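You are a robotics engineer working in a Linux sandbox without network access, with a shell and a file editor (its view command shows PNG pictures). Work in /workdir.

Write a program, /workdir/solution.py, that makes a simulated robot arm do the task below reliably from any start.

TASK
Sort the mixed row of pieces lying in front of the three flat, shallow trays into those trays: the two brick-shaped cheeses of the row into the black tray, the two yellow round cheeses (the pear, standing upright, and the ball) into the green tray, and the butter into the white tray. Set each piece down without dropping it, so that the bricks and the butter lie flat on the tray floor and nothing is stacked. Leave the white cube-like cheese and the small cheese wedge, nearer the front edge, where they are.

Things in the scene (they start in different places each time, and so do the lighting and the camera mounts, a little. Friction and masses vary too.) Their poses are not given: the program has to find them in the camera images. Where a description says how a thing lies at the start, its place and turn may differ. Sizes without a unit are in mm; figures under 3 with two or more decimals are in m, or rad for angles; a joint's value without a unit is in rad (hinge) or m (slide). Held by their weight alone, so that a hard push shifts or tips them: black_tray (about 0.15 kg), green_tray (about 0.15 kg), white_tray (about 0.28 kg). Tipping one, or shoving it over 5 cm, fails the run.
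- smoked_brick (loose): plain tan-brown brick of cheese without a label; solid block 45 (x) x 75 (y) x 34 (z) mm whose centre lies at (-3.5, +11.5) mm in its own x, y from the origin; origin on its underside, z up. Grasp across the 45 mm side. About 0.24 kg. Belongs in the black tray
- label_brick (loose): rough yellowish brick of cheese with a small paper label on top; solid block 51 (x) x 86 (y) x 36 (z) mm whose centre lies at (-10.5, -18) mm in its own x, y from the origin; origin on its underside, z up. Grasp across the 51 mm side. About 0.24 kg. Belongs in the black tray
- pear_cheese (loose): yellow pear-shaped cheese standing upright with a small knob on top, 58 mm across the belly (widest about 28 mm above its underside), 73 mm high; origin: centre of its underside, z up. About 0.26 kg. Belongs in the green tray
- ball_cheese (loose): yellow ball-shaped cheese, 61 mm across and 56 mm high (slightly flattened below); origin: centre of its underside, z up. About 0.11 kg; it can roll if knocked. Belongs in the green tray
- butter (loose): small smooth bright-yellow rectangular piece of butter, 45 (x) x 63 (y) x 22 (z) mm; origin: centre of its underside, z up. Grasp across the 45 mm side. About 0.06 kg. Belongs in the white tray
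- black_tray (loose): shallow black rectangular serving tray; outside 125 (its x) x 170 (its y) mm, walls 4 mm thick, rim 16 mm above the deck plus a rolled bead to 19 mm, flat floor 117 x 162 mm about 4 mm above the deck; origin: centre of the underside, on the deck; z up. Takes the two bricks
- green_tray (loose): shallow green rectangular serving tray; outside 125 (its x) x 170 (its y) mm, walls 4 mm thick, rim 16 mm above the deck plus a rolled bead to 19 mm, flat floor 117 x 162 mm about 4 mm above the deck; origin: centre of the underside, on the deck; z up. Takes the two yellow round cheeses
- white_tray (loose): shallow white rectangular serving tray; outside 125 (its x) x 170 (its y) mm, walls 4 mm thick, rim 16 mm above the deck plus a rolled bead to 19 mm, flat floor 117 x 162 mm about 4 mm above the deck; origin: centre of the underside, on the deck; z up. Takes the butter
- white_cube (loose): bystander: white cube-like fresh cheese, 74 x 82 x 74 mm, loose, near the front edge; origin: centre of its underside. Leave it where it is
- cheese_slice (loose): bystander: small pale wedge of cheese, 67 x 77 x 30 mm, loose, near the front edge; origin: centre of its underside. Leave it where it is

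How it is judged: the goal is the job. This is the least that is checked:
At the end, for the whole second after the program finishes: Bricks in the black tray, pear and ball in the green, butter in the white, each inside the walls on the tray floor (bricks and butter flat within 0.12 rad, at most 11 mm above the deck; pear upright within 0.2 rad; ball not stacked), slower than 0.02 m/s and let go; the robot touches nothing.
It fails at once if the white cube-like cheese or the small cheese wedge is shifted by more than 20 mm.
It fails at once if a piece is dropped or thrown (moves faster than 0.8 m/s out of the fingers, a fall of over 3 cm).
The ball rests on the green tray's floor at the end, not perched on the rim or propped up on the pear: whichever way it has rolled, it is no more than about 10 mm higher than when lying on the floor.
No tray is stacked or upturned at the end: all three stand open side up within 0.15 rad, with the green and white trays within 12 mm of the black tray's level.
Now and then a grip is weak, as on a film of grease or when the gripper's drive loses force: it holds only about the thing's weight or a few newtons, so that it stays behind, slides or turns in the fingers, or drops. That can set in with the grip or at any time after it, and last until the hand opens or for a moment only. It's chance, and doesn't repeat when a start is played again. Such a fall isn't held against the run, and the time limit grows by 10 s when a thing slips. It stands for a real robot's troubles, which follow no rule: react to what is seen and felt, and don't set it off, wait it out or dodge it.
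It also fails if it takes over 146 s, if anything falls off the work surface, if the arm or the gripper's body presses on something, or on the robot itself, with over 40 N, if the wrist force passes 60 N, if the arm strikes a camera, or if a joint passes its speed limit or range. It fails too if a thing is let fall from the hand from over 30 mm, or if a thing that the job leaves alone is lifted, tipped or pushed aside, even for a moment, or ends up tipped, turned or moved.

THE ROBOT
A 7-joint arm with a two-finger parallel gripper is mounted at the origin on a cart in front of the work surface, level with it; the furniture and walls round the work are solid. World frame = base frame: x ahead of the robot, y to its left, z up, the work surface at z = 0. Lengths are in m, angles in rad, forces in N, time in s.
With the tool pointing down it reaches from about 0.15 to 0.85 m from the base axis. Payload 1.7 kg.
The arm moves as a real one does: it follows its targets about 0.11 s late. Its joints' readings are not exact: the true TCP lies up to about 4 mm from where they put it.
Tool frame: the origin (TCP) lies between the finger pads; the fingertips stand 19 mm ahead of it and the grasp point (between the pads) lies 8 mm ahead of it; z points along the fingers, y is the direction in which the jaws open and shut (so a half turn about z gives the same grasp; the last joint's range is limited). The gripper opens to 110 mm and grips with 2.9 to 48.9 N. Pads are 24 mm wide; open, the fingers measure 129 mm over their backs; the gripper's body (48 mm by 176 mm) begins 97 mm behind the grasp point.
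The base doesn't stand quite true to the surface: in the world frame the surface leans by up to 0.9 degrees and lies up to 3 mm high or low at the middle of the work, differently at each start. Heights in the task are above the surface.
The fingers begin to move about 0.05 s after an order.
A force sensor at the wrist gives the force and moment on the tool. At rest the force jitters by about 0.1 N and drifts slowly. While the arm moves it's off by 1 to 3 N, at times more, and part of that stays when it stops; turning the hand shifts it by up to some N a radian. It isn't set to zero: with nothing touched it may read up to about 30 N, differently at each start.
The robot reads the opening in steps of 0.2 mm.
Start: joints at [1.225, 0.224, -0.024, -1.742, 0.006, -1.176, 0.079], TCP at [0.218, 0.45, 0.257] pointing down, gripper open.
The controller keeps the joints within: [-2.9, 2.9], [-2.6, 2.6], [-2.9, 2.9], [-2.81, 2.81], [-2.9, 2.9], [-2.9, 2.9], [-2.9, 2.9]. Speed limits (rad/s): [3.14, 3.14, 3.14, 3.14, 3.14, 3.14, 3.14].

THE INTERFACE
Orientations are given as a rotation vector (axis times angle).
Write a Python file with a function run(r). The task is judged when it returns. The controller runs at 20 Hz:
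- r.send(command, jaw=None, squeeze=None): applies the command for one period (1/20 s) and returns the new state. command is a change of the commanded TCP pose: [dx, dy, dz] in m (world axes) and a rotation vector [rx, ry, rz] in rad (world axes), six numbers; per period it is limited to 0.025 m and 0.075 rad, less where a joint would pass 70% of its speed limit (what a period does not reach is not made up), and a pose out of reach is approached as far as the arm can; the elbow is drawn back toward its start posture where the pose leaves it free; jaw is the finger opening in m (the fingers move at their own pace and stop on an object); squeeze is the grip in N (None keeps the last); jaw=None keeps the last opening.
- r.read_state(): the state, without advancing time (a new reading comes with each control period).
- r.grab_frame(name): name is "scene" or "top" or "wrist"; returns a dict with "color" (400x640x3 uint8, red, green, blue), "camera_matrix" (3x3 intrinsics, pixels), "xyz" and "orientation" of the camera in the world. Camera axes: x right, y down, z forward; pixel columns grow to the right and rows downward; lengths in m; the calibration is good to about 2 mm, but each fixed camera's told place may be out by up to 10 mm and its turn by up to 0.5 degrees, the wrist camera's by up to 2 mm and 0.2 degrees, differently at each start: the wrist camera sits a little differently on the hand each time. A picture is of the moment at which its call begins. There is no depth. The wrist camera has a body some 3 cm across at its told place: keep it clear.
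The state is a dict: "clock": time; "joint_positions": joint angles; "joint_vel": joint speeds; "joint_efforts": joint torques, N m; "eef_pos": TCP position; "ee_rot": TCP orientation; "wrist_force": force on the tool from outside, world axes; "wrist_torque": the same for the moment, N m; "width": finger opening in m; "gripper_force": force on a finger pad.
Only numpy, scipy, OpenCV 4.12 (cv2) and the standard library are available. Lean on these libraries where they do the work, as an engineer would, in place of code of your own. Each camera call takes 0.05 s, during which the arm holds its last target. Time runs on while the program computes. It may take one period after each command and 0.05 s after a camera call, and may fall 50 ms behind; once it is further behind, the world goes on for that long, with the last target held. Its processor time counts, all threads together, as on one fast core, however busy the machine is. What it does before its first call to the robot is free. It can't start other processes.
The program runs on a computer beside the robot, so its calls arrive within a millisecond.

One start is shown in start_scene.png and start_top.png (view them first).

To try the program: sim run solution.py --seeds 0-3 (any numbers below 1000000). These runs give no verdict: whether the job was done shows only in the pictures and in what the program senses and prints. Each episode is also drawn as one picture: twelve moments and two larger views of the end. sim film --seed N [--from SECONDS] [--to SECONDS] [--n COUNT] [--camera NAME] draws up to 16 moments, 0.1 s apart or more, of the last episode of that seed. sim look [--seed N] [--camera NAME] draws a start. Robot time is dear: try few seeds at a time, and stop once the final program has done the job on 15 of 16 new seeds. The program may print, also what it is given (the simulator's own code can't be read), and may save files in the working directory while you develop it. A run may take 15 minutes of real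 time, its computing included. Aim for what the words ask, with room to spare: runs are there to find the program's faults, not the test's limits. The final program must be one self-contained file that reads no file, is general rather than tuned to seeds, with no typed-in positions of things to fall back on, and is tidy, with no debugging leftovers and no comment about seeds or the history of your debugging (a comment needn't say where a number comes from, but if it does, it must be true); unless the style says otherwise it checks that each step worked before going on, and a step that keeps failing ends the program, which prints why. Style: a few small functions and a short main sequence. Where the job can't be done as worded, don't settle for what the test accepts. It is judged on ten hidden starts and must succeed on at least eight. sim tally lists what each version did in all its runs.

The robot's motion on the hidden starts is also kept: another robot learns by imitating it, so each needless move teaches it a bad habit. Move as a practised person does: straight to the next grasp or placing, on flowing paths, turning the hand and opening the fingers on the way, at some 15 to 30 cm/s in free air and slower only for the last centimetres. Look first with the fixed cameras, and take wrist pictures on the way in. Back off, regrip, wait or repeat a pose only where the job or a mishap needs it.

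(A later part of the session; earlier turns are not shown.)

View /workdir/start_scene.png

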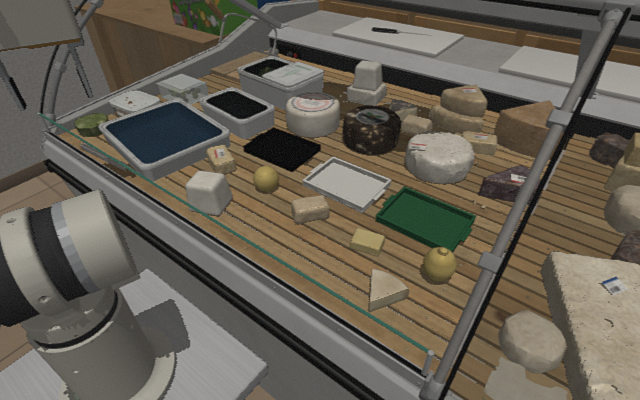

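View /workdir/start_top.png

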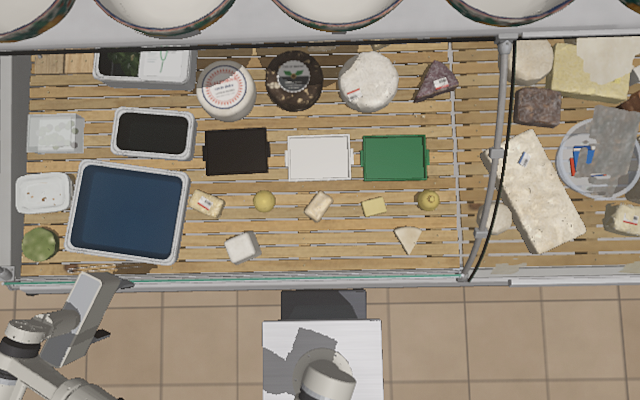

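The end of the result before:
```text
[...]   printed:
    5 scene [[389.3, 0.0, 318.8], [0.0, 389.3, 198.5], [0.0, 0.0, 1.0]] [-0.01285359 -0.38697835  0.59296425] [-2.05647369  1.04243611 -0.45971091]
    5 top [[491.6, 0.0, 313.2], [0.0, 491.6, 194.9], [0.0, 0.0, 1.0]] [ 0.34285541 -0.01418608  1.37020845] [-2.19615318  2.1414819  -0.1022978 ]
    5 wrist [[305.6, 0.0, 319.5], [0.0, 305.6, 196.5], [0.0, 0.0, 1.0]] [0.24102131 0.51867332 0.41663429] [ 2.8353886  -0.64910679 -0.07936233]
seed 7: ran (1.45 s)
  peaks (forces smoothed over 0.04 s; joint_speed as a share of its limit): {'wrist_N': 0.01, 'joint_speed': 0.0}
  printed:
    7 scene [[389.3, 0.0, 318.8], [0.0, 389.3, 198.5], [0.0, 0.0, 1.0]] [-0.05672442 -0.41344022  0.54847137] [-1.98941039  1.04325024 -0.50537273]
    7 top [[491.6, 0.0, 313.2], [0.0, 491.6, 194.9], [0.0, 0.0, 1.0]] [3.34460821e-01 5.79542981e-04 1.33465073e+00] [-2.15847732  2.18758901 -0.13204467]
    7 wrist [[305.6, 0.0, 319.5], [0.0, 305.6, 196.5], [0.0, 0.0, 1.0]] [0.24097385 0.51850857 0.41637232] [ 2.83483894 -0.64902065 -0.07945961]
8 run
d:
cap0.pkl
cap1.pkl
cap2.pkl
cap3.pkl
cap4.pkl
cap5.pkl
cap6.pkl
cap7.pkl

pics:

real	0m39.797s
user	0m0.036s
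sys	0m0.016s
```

```bash
cd /workdir; cat > v.py <<'E'
import pickle,cv2,numpy as np
from scipy.spatial.transform import Rotation as R
D=[pickle.load(open(f'd/cap{i}.pkl','rb')) for i in range(8)]
def ortho(f,z=0.01,x0=0.25,x1=0.72,y0=-0.4,y1=0.42,res=0.001):
    xs=np.arange(x1,x0,-res);ys=np.arange(y1,y0,-res)
    X,Y=np.meshgrid(xs,ys,indexing='ij')
    P=np.stack([X,Y,np.full_like(X,z)],-1)-f['xyz']
    c=P@R.from_rotvec(f['orientation']).as_matrix()@f['camera_matrix'].T
    return cv2.remap(f['color'],(c[...,0]/c[...,2]).astype('f'),(c[...,1]/c[...,2]).astype('f'),cv2.INTER_CUBIC)[...,::-1]
if __name__=='__main__':
    o=[ortho(d['top']) for d in D]
    cv2.imwrite('a.png',np.vstack([np.hstack(o[i:i+2]) for i in range(0,8,2)]))
    o=[d['scene']['color'][...,::-1] for d in D]
    cv2.imwrite('b.png',np.vstack([np.hstack(o[i:i+2]) for i in range(0,8,2)]))
    cv2.imwrite('c.png',D[0]['wrist']['color'][...,::-1])
    d=D[0];Re=R.from_rotvec(d['s']['ee_rot']).as_matrix()
    print(Re, Re.T@(d['wrist']['xyz']-d['s']['eef_pos']), Re.T@R.from_rotvec(d['wrist']['orientation']).as_matrix())
E
python3 v.py
```

View /workdir/a.png

View /workdir/b.png

View /workdir/c.png

```text
[[ 4.35696690e-01  9.00093478e-01 -3.52561012e-04]
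 [ 9.00093159e-01 -4.35696833e-01 -7.58219413e-04]
 [-8.36078066e-04  1.30159334e-05 -9.99999650e-01]] [ 0.071786   -0.00899386 -0.15958762] [[ 5.33208005e-04 -9.71989635e-01 -2.35023115e-01]
 [ 9.99999134e-01  8.01084096e-04 -1.04431385e-03]
 [ 1.20333552e-03 -2.35022354e-01  9.71989221e-01]]
```

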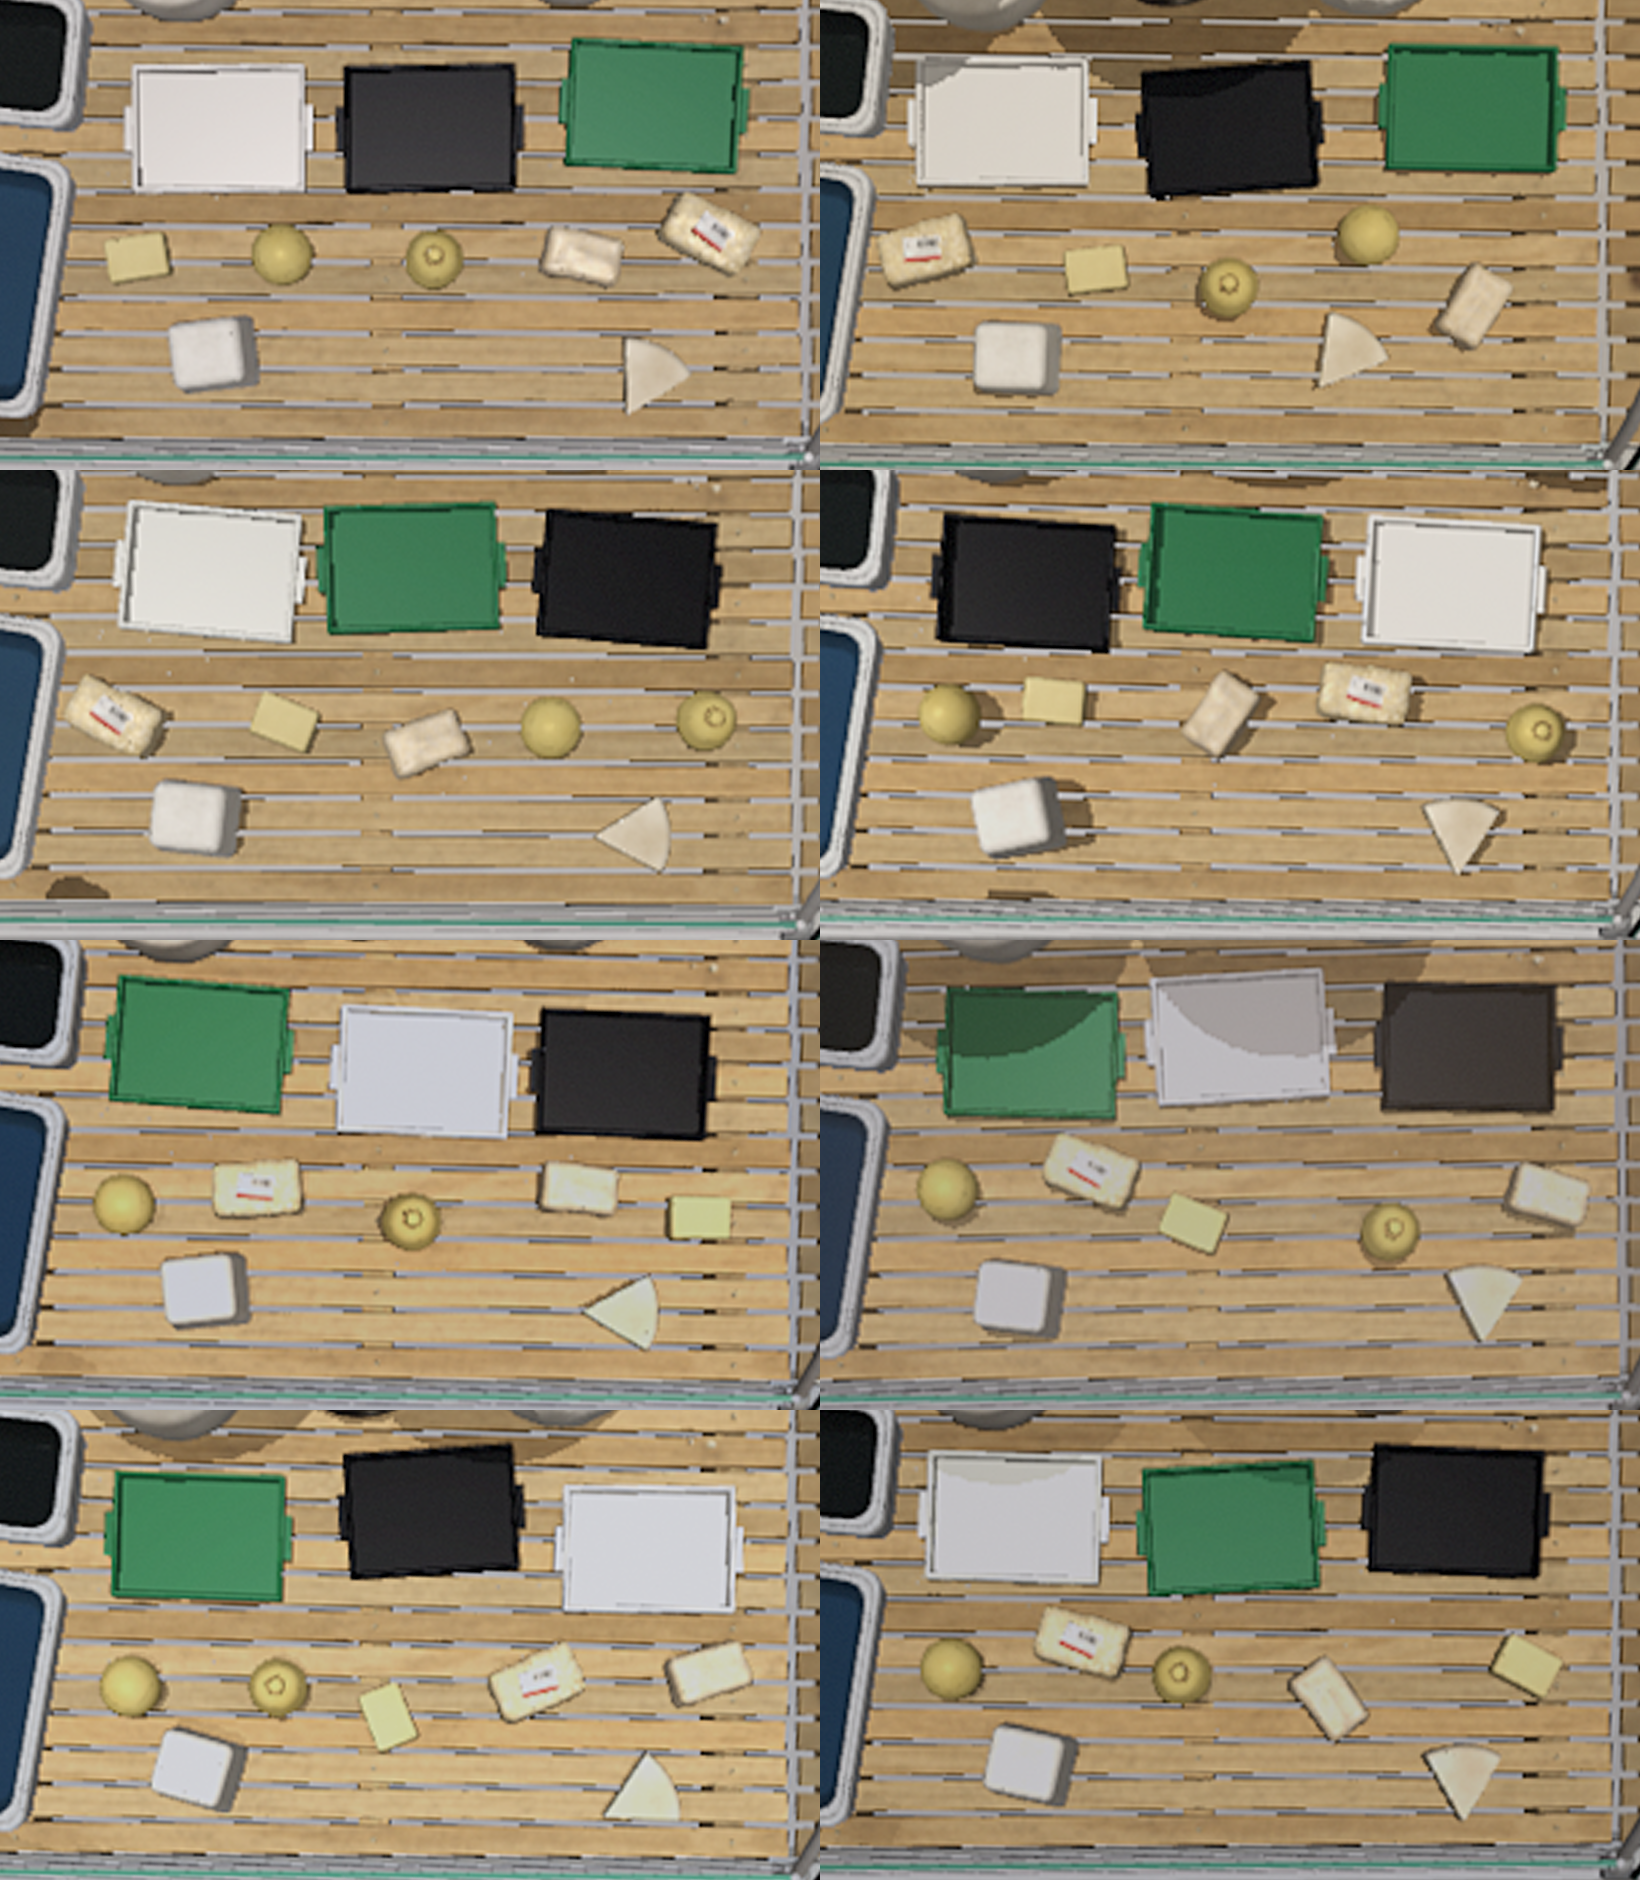

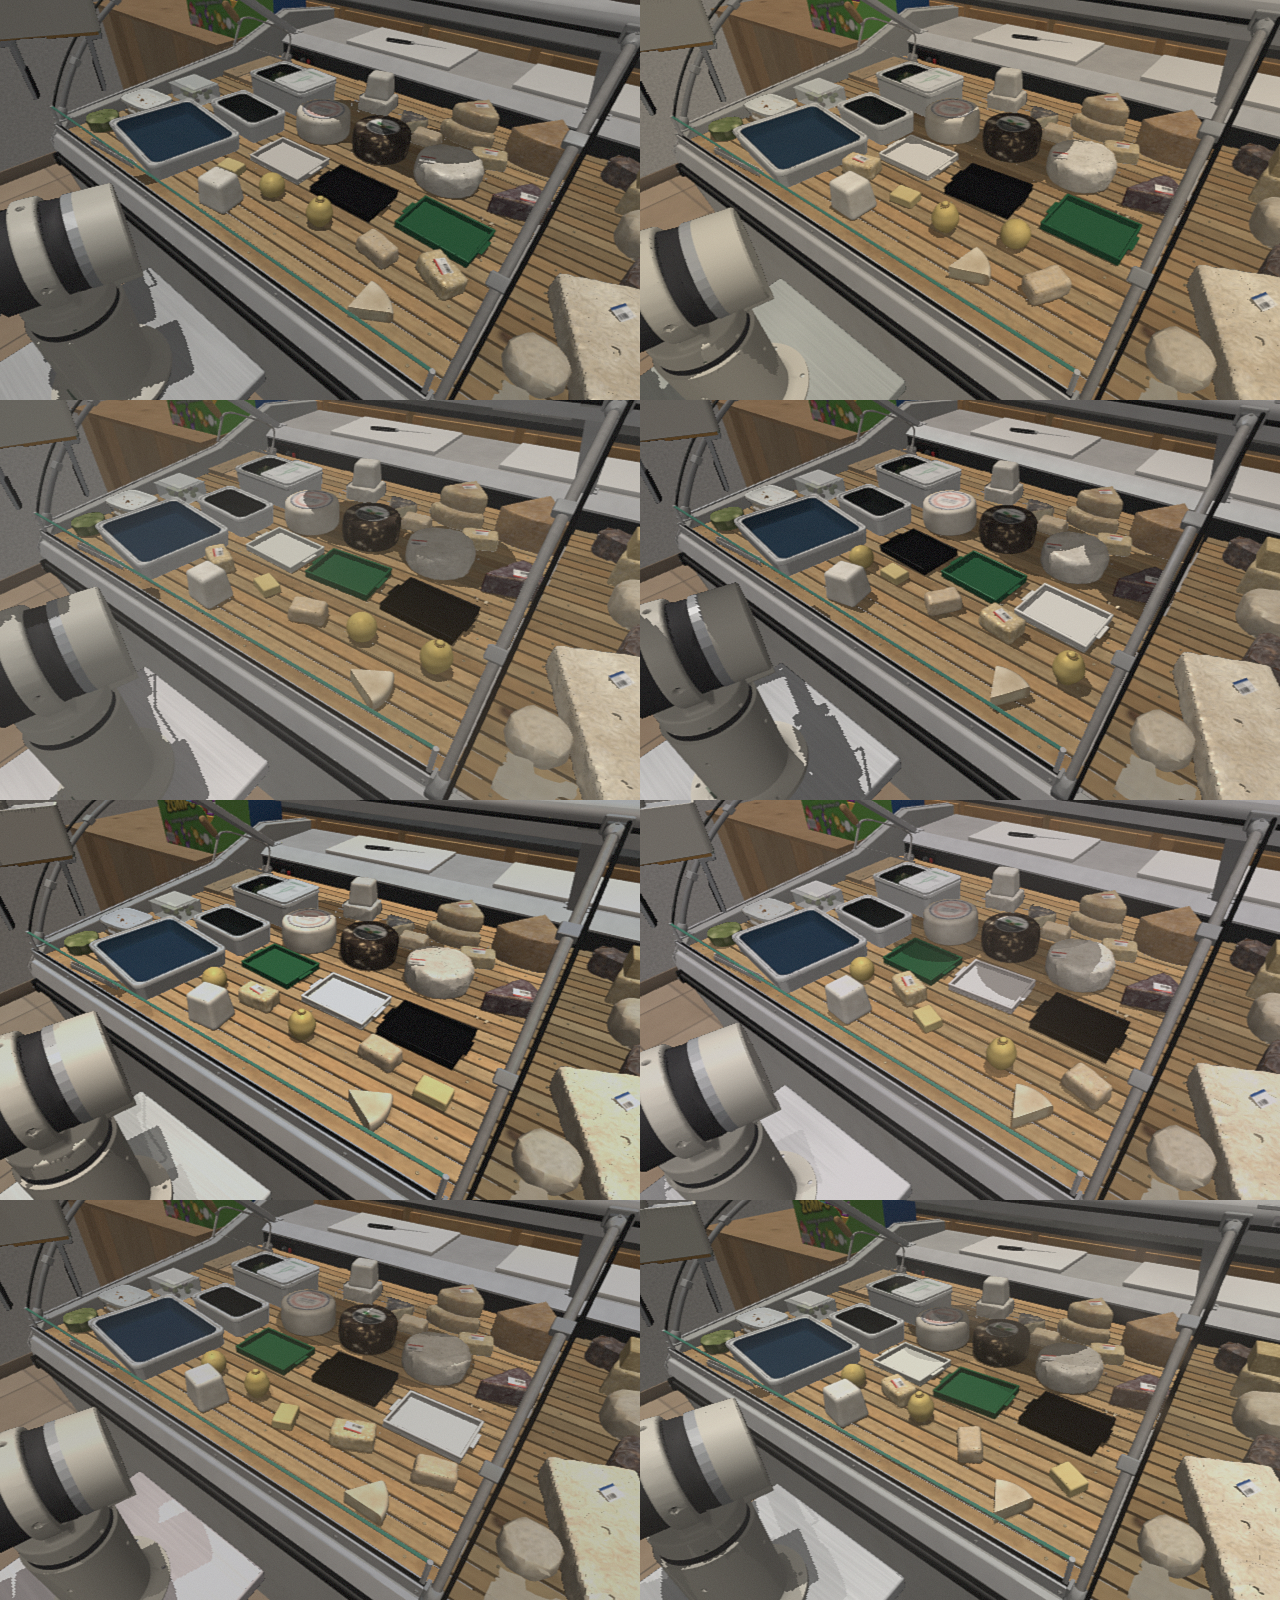

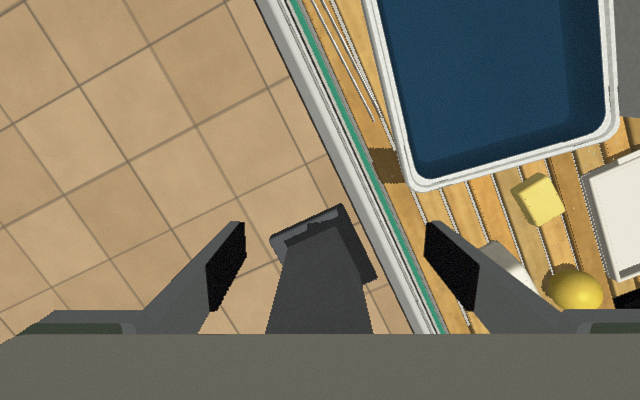

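```bash
cd /workdir; cat > v2.py <<'E'
from v import *
d=D[0]
a=cv2.resize(d['top']['color'][:300,400:,::-1],None,fx=3,fy=3,interpolation=cv2.INTER_CUBIC)
b=cv2.resize(d['scene']['color'][:,400:,::-1],None,fx=3,fy=3,interpolation=cv2.INTER_CUBIC)
cv2.imwrite('a.png',np.hstack([np.vstack([a,np.zeros((300,720,3),'u1')]),b]))
rows=[]
for d in D[:8]:
    o=ortho(d['top'],res=0.0015).astype('f')+4
    L=np.log(o);u=L[...,2]-L[...,1];v=L[...,1]-L[...,0];l=L[...,1]
    m=[np.median(k[150:280,60:500]) for k in (u,v,l)];print(m)
    rows.append(np.hstack([np.clip(128+g*(k-mm),0,255) for k,mm,g in zip((u,v,l),m,(800,300,200))]))
cv2.imwrite('b.png',np.vstack(rows[:6]).astype('u1'))
E
python3 v2.py
```

View /workdir/a.png

View /workdir/b.png

```text
[np.float32(0.14841986), np.float32(0.28566408), np.float32(5.056246)]
[np.float32(0.16126823), np.float32(0.33050203), np.float32(5.056246)]
[np.float32(0.1458106), np.float32(0.29795933), np.float32(5.081404)]
[np.float32(0.15330505), np.float32(0.31121254), np.float32(5.081404)]
[np.float32(0.14842033), np.float32(0.31218863), np.float32(5.1298985)]
[np.float32(0.14750624), np.float32(0.28550577), np.float32(5.043425)]
[np.float32(0.13150215), np.float32(0.29119682), np.float32(5.17615)]
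[np.float32(0.15514898), np.float32(0.31299973), np.float32(5.0106354)]
```

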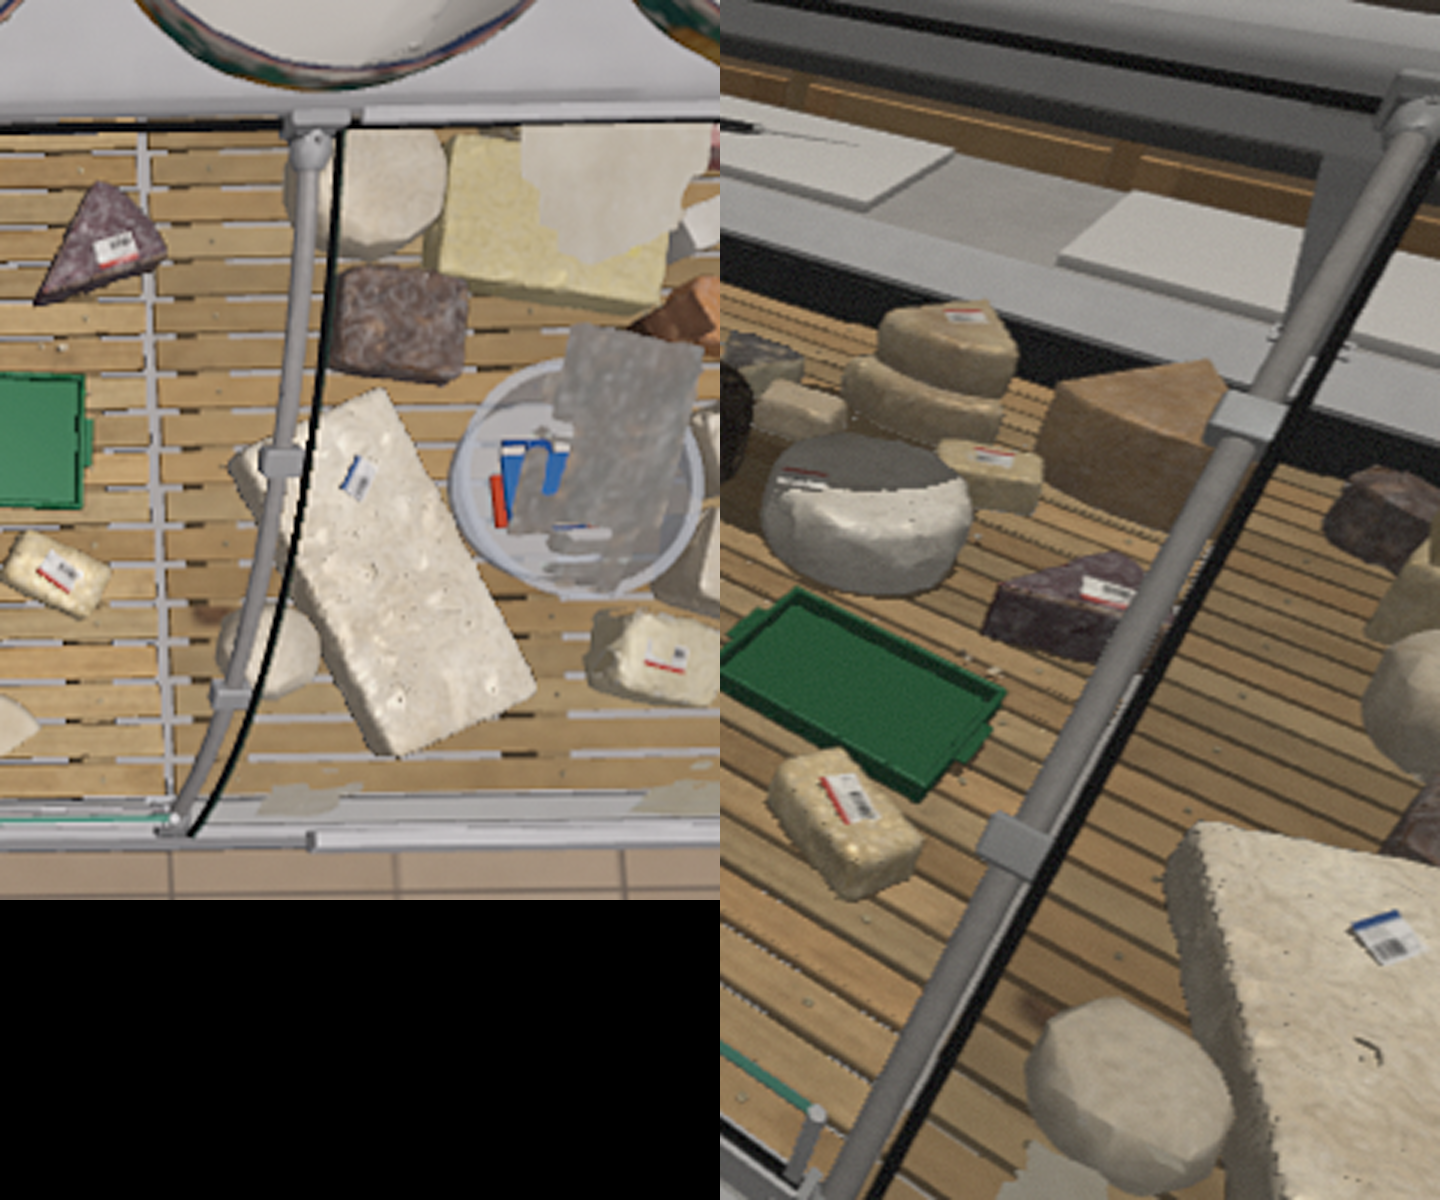

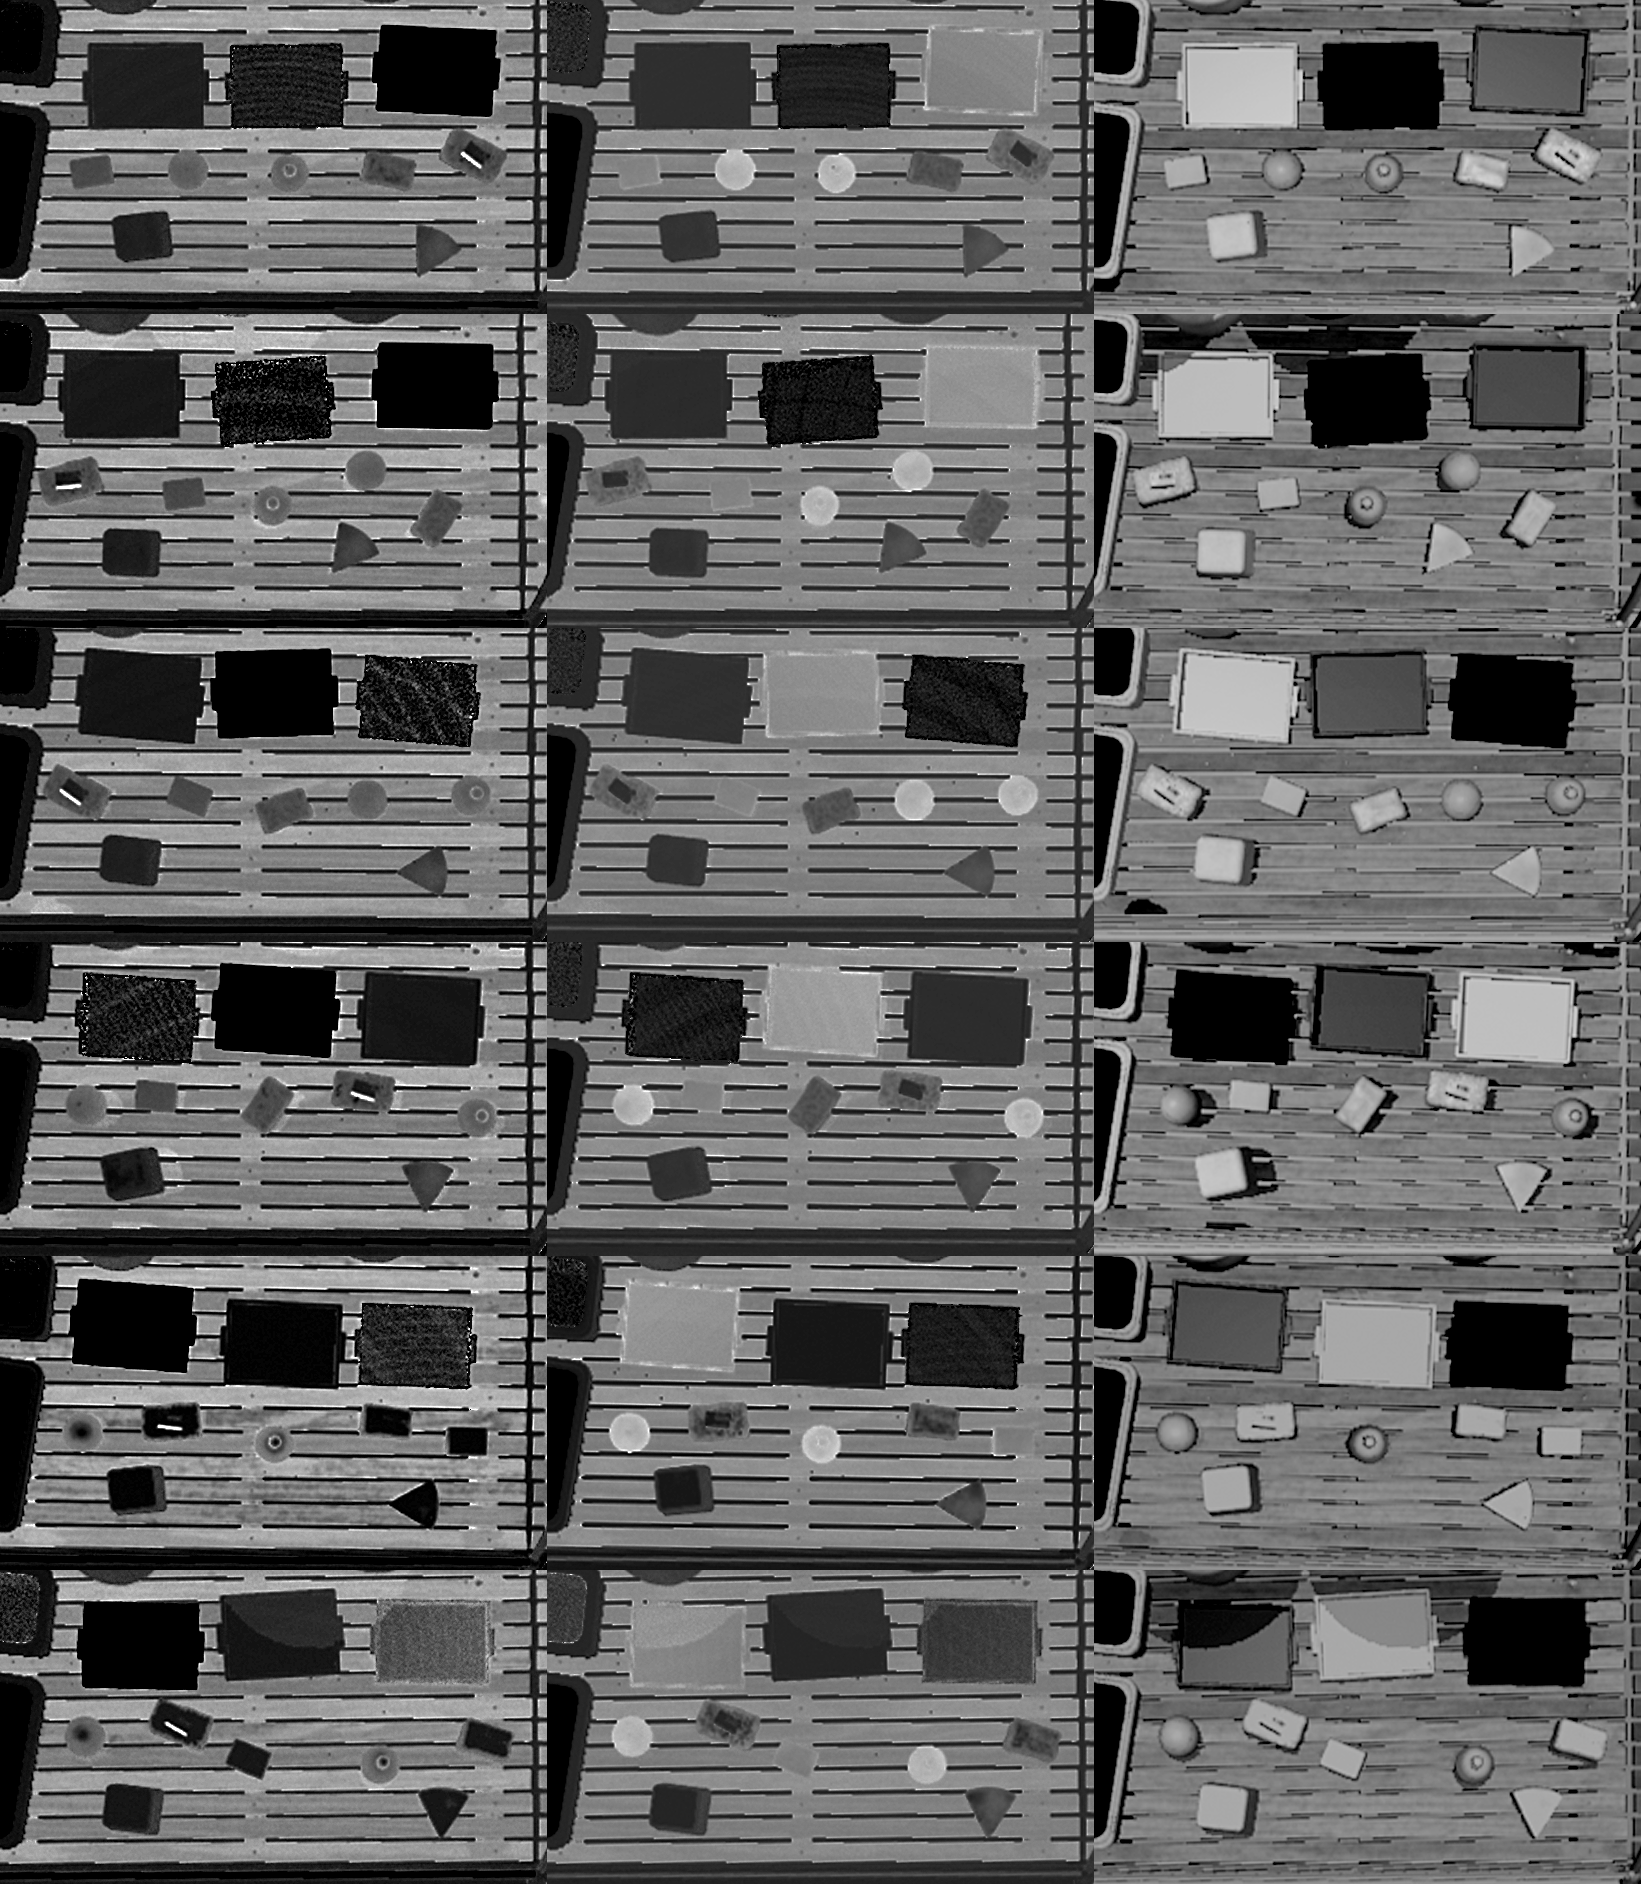

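```bash
cd /workdir; cat > v3.py <<'E'
from v import *
d=D[0]
def ray(f,p): return f['xyz'],R.from_rotvec(f['orientation']).apply(np.linalg.inv(f['camera_matrix'])@[*p,1])
def tri(a,b):
    A=np.zeros((3,3));B=np.zeros(3)
    for o,v in (a,b):
        v=v/np.linalg.norm(v);M=np.eye(3)-np.outer(v,v);A+=M;B+=M@o
    return np.linalg.solve(A,B)
for t,s in [((230,695),(1015,845)),((280,462),(1247,420)),((312,150),(1410,115)),((175,818),(817,1113))]:
    print(tri(ray(d['top'],(400+t[0]/3,t[1]/3)),ray(d['scene'],(400+(s[0]-720)/3,s[1]/3))))
E
python3 v3.py
cat > cap2.py <<'E'
import numpy as np, pickle, os
from scipy.spatial.transform import Rotation as R
def run(r):
    s=r.read_state(); log=[]; fr=[]
    top=r.grab_frame('top')
    p=s['eef_pos'].copy(); Rc=R.from_rotvec(s['ee_rot'])
    def go(q,yaw,jaw=None):
        nonlocal p,Rc,s
        Rt=R.from_euler('z',yaw)*R.from_euler('x',np.pi)
        dv=(Rt*Rc.inv()).as_rotvec(); dp=np.array(q)-p
        n=int(max(np.linalg.norm(dp)/0.25,np.linalg.norm(dv)/0.9,0.3)*20*1.5)
        u=np.linspace(0,1,n+1);u=np.diff(u*u*(3-2*u))
        for i,k in enumerate(list(u)+[0]*5):
            s=r.send(np.r_[dp*k,dv*k],jaw=jaw); p=p+dp*k; log.append((p.copy(),s))
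            if i==n//2: fr.append((r.grab_frame('wrist'),s))
        Rc=Rt; fr.append((r.grab_frame('wrist'),s)); print(np.round(s['eef_pos']-p,4),np.round(s['joint_positions'],2),s['wrist_force'].round(1))
    go([.45,.28,.13],1.57,.08)
    go([.45,.0,.13],1.57)
    go([.45,-.28,.12],1.57)
    sc=r.grab_frame('scene');t2=r.grab_frame('top')
    go([.59,-.2,.12],0)
    sc2=r.grab_frame('scene');t3=r.grab_frame('top')
    go([.59,.2,.10],0,.05)
    i=len([f for f in os.listdir('/workdir/d') if f.startswith('sw')])
    pickle.dump(dict(top=top,fr=fr,log=log,x=[sc,t2,sc2,t3]),open(f'/workdir/d/sw{i}.pkl','wb'))
E
sim run cap2.py --seeds 6; python3 -c "
import pickle,cv2,numpy as np
d=pickle.load(open('d/sw0.pkl','rb'))
o=[f['color'][...,::-1] for f,s in d['fr']][1:]+[f['color'][...,::-1] for f in d['x']][:3]
cv2.imwrite('a.png',np.vstack([np.hstack(o[i:i+3]) for i in range(0,12,3)]))
for p,s in d['log'][:70:2]: print(round(s['clock'],2),p.round(4),s['eef_pos'].round(4),s['wrist_force'].round(2),s['width'])
"
```

View /workdir/a.png

```text
[ 0.36444391 -0.38239454  0.18006147]
[ 0.5264329  -0.38160652  0.31775028]
[ 0.71996964 -0.37867702  0.40855532]
[ 0.26301735 -0.3638114   0.08109428]
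seed 6: ran (13.45 s)
  peaks (forces smoothed over 0.04 s; joint_speed as a share of its limit): {'wrist_N': 1.23, 'joint_speed': 0.31}
  printed:
    [-0.0003  0.0001  0.0003] [ 0.68  0.42 -0.06 -1.82  0.03 -0.91 -0.96] [-10.3  24.9   2.6]
    [-0.0001 -0.0001  0.0004] [ 0.22  0.3  -0.15 -2.    0.06 -0.84 -1.53] [-9.8 25.1  2.7]
    [0.0002 0.0004 0.    ] [-0.38  0.45 -0.13 -1.81  0.07 -0.89 -2.11] [-10.3  25.1   3. ]
    [0.0004 0.0003 0.0001] [-0.12  0.63 -0.21 -1.53  0.15 -1.   -0.37] [-9.8 24.4  2.7]
    [-0.      0.0005  0.0002] [ 0.41  0.61 -0.03 -1.58  0.02 -0.95  0.38] [-10.   24.6   2.7]
seed 6 drawn, picture: /workdir/pics/film_9_6.png
1 run
0.1 [0.2183 0.4497 0.2568] [0.2178 0.45   0.2571] [-9.99 24.57  2.89] 0.110352
0.2 [0.2221 0.4468 0.2547] [0.2182 0.45   0.2571] [-10.58  24.87   2.72] 0.10032
0.3 [0.2294 0.4415 0.2508] [0.2217 0.4484 0.2558] [-10.76  24.31   3.5 ] 0.085481
0.4 [0.2396 0.4341 0.2452] [0.2289 0.4427 0.2521] [-9.99 24.74  3.  ] 0.08067400000000001
0.5 [0.2523 0.4247 0.2382] [0.239  0.4353 0.2467] [-10.2   24.83   3.46] 0.08004700000000001
0.6 [0.2672 0.4139 0.2301] [0.2515 0.4261 0.2399] [-9.43 25.5   3.3 ] 0.08004700000000001
0.7 [0.2836 0.4018 0.2211] [0.2662 0.4154 0.2319] [-9.61 25.08  3.48] 0.08004700000000001
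0.8 [0.3013 0.3888 0.2114] [0.2826 0.4035 0.2229] [-11.58  24.33   3.86] 0.08004700000000001
0.9 [0.3198 0.3753 0.2013] [0.3002 0.3906 0.2133] [-9.19 24.91  2.7 ] 0.08004700000000001
1.0 [0.3386 0.3616 0.191 ] [0.3186 0.3771 0.2032] [-10.1   25.74   3.35] 0.08004700000000001
1.15 [0.3573 0.3479 0.1808] [0.3407 0.3603 0.1909] [-8.2  25.18  3.93] 0.08004700000000001
1.25 [0.3754 0.3346 0.1708] [0.3563 0.3499 0.1828] [-7.99 23.86  3.63] 0.08004700000000001
1.35 [0.3926 0.3221 0.1614] [0.3742 0.3365 0.1729] [-8.46 24.85  2.77] 0.08004700000000001
1.45 [0.4083 0.3105 0.1528] [0.3912 0.3226 0.1629] [-8.36 25.28  2.84] 0.08004700000000001
1.55 [0.4221 0.3004 0.1453] [0.407  0.3098 0.1539] [-8.12 23.64  4.84] 0.08004700000000001
1.65 [0.4337 0.292  0.1389] [0.421  0.2995 0.1463] [-10.85  24.56   3.22] 0.08004700000000001
1.75 [0.4424 0.2855 0.1341] [0.4326 0.291  0.1398] [-10.31  24.49   1.73] 0.08004700000000001
1.85 [0.448  0.2814 0.1311] [0.4414 0.2845 0.1348] [-10.22  24.48   3.18] 0.08004700000000001
1.95 [0.45 0.28 0.13] [0.4472 0.2805 0.1316] [-10.08  24.5    1.85] 0.08004700000000001
2.05 [0.45 0.28 0.13] [0.4495 0.2794 0.1304] [-10.27  24.74   2.49] 0.08004700000000001
2.15 [0.45 0.28 0.13] [0.4498 0.2798 0.1304] [-10.01  24.98   2.73] 0.08004700000000001
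2.3 [0.45   0.2792 0.13  ] [0.4498 0.2803 0.1303] [-10.53  25.07   2.8 ] 0.08004700000000001
2.4 [0.45   0.2735 0.13  ] [0.4504 0.2797 0.1303] [-10.38  25.71   2.34] 0.08004700000000001
2.5 [0.45   0.2627 0.13  ] [0.4504 0.2747 0.1302] [-9.6  24.51  3.31] 0.08004700000000001
2.6 [0.45   0.2475 0.13  ] [0.4499 0.2643 0.1301] [-10.06  25.02   3.65] 0.08004700000000001
2.7 [0.45   0.2289 0.13  ] [0.45   0.2487 0.1302] [-10.2   26.04   2.55] 0.08004700000000001
2.8 [0.45   0.2074 0.13  ] [0.4502 0.2298 0.1304] [-10.53  24.1    3.04] 0.08004700000000001
2.9 [0.45   0.1839 0.13  ] [0.4503 0.2085 0.1305] [-11.04  24.82   1.47] 0.08004700000000001
3.0 [0.45  0.159 0.13 ] [0.4503 0.1851 0.1305] [-10.65  24.68   2.01] 0.08004700000000001
3.1 [0.45   0.1336 0.13  ] [0.4503 0.1604 0.1306] [-9.62 26.4   2.99] 0.08004700000000001
3.25 [0.45   0.1084 0.13  ] [0.4501 0.1303 0.1307] [-10.76  25.95   3.5 ] 0.08004700000000001
3.35 [0.45   0.0841 0.13  ] [0.4503 0.11   0.1306] [-9.62 26.63  3.85] 0.08004700000000001
3.45 [0.45   0.0616 0.13  ] [0.4501 0.0857 0.1306] [-10.22  25.41   4.31] 0.08004700000000001
3.55 [0.45   0.0414 0.13  ] [0.4501 0.0628 0.1306] [-10.22  22.89   1.46] 0.08004700000000001
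3.65 [0.45   0.0244 0.13  ] [0.45   0.0425 0.1306] [-10.87  24.24   2.47] 0.08004700000000001
```

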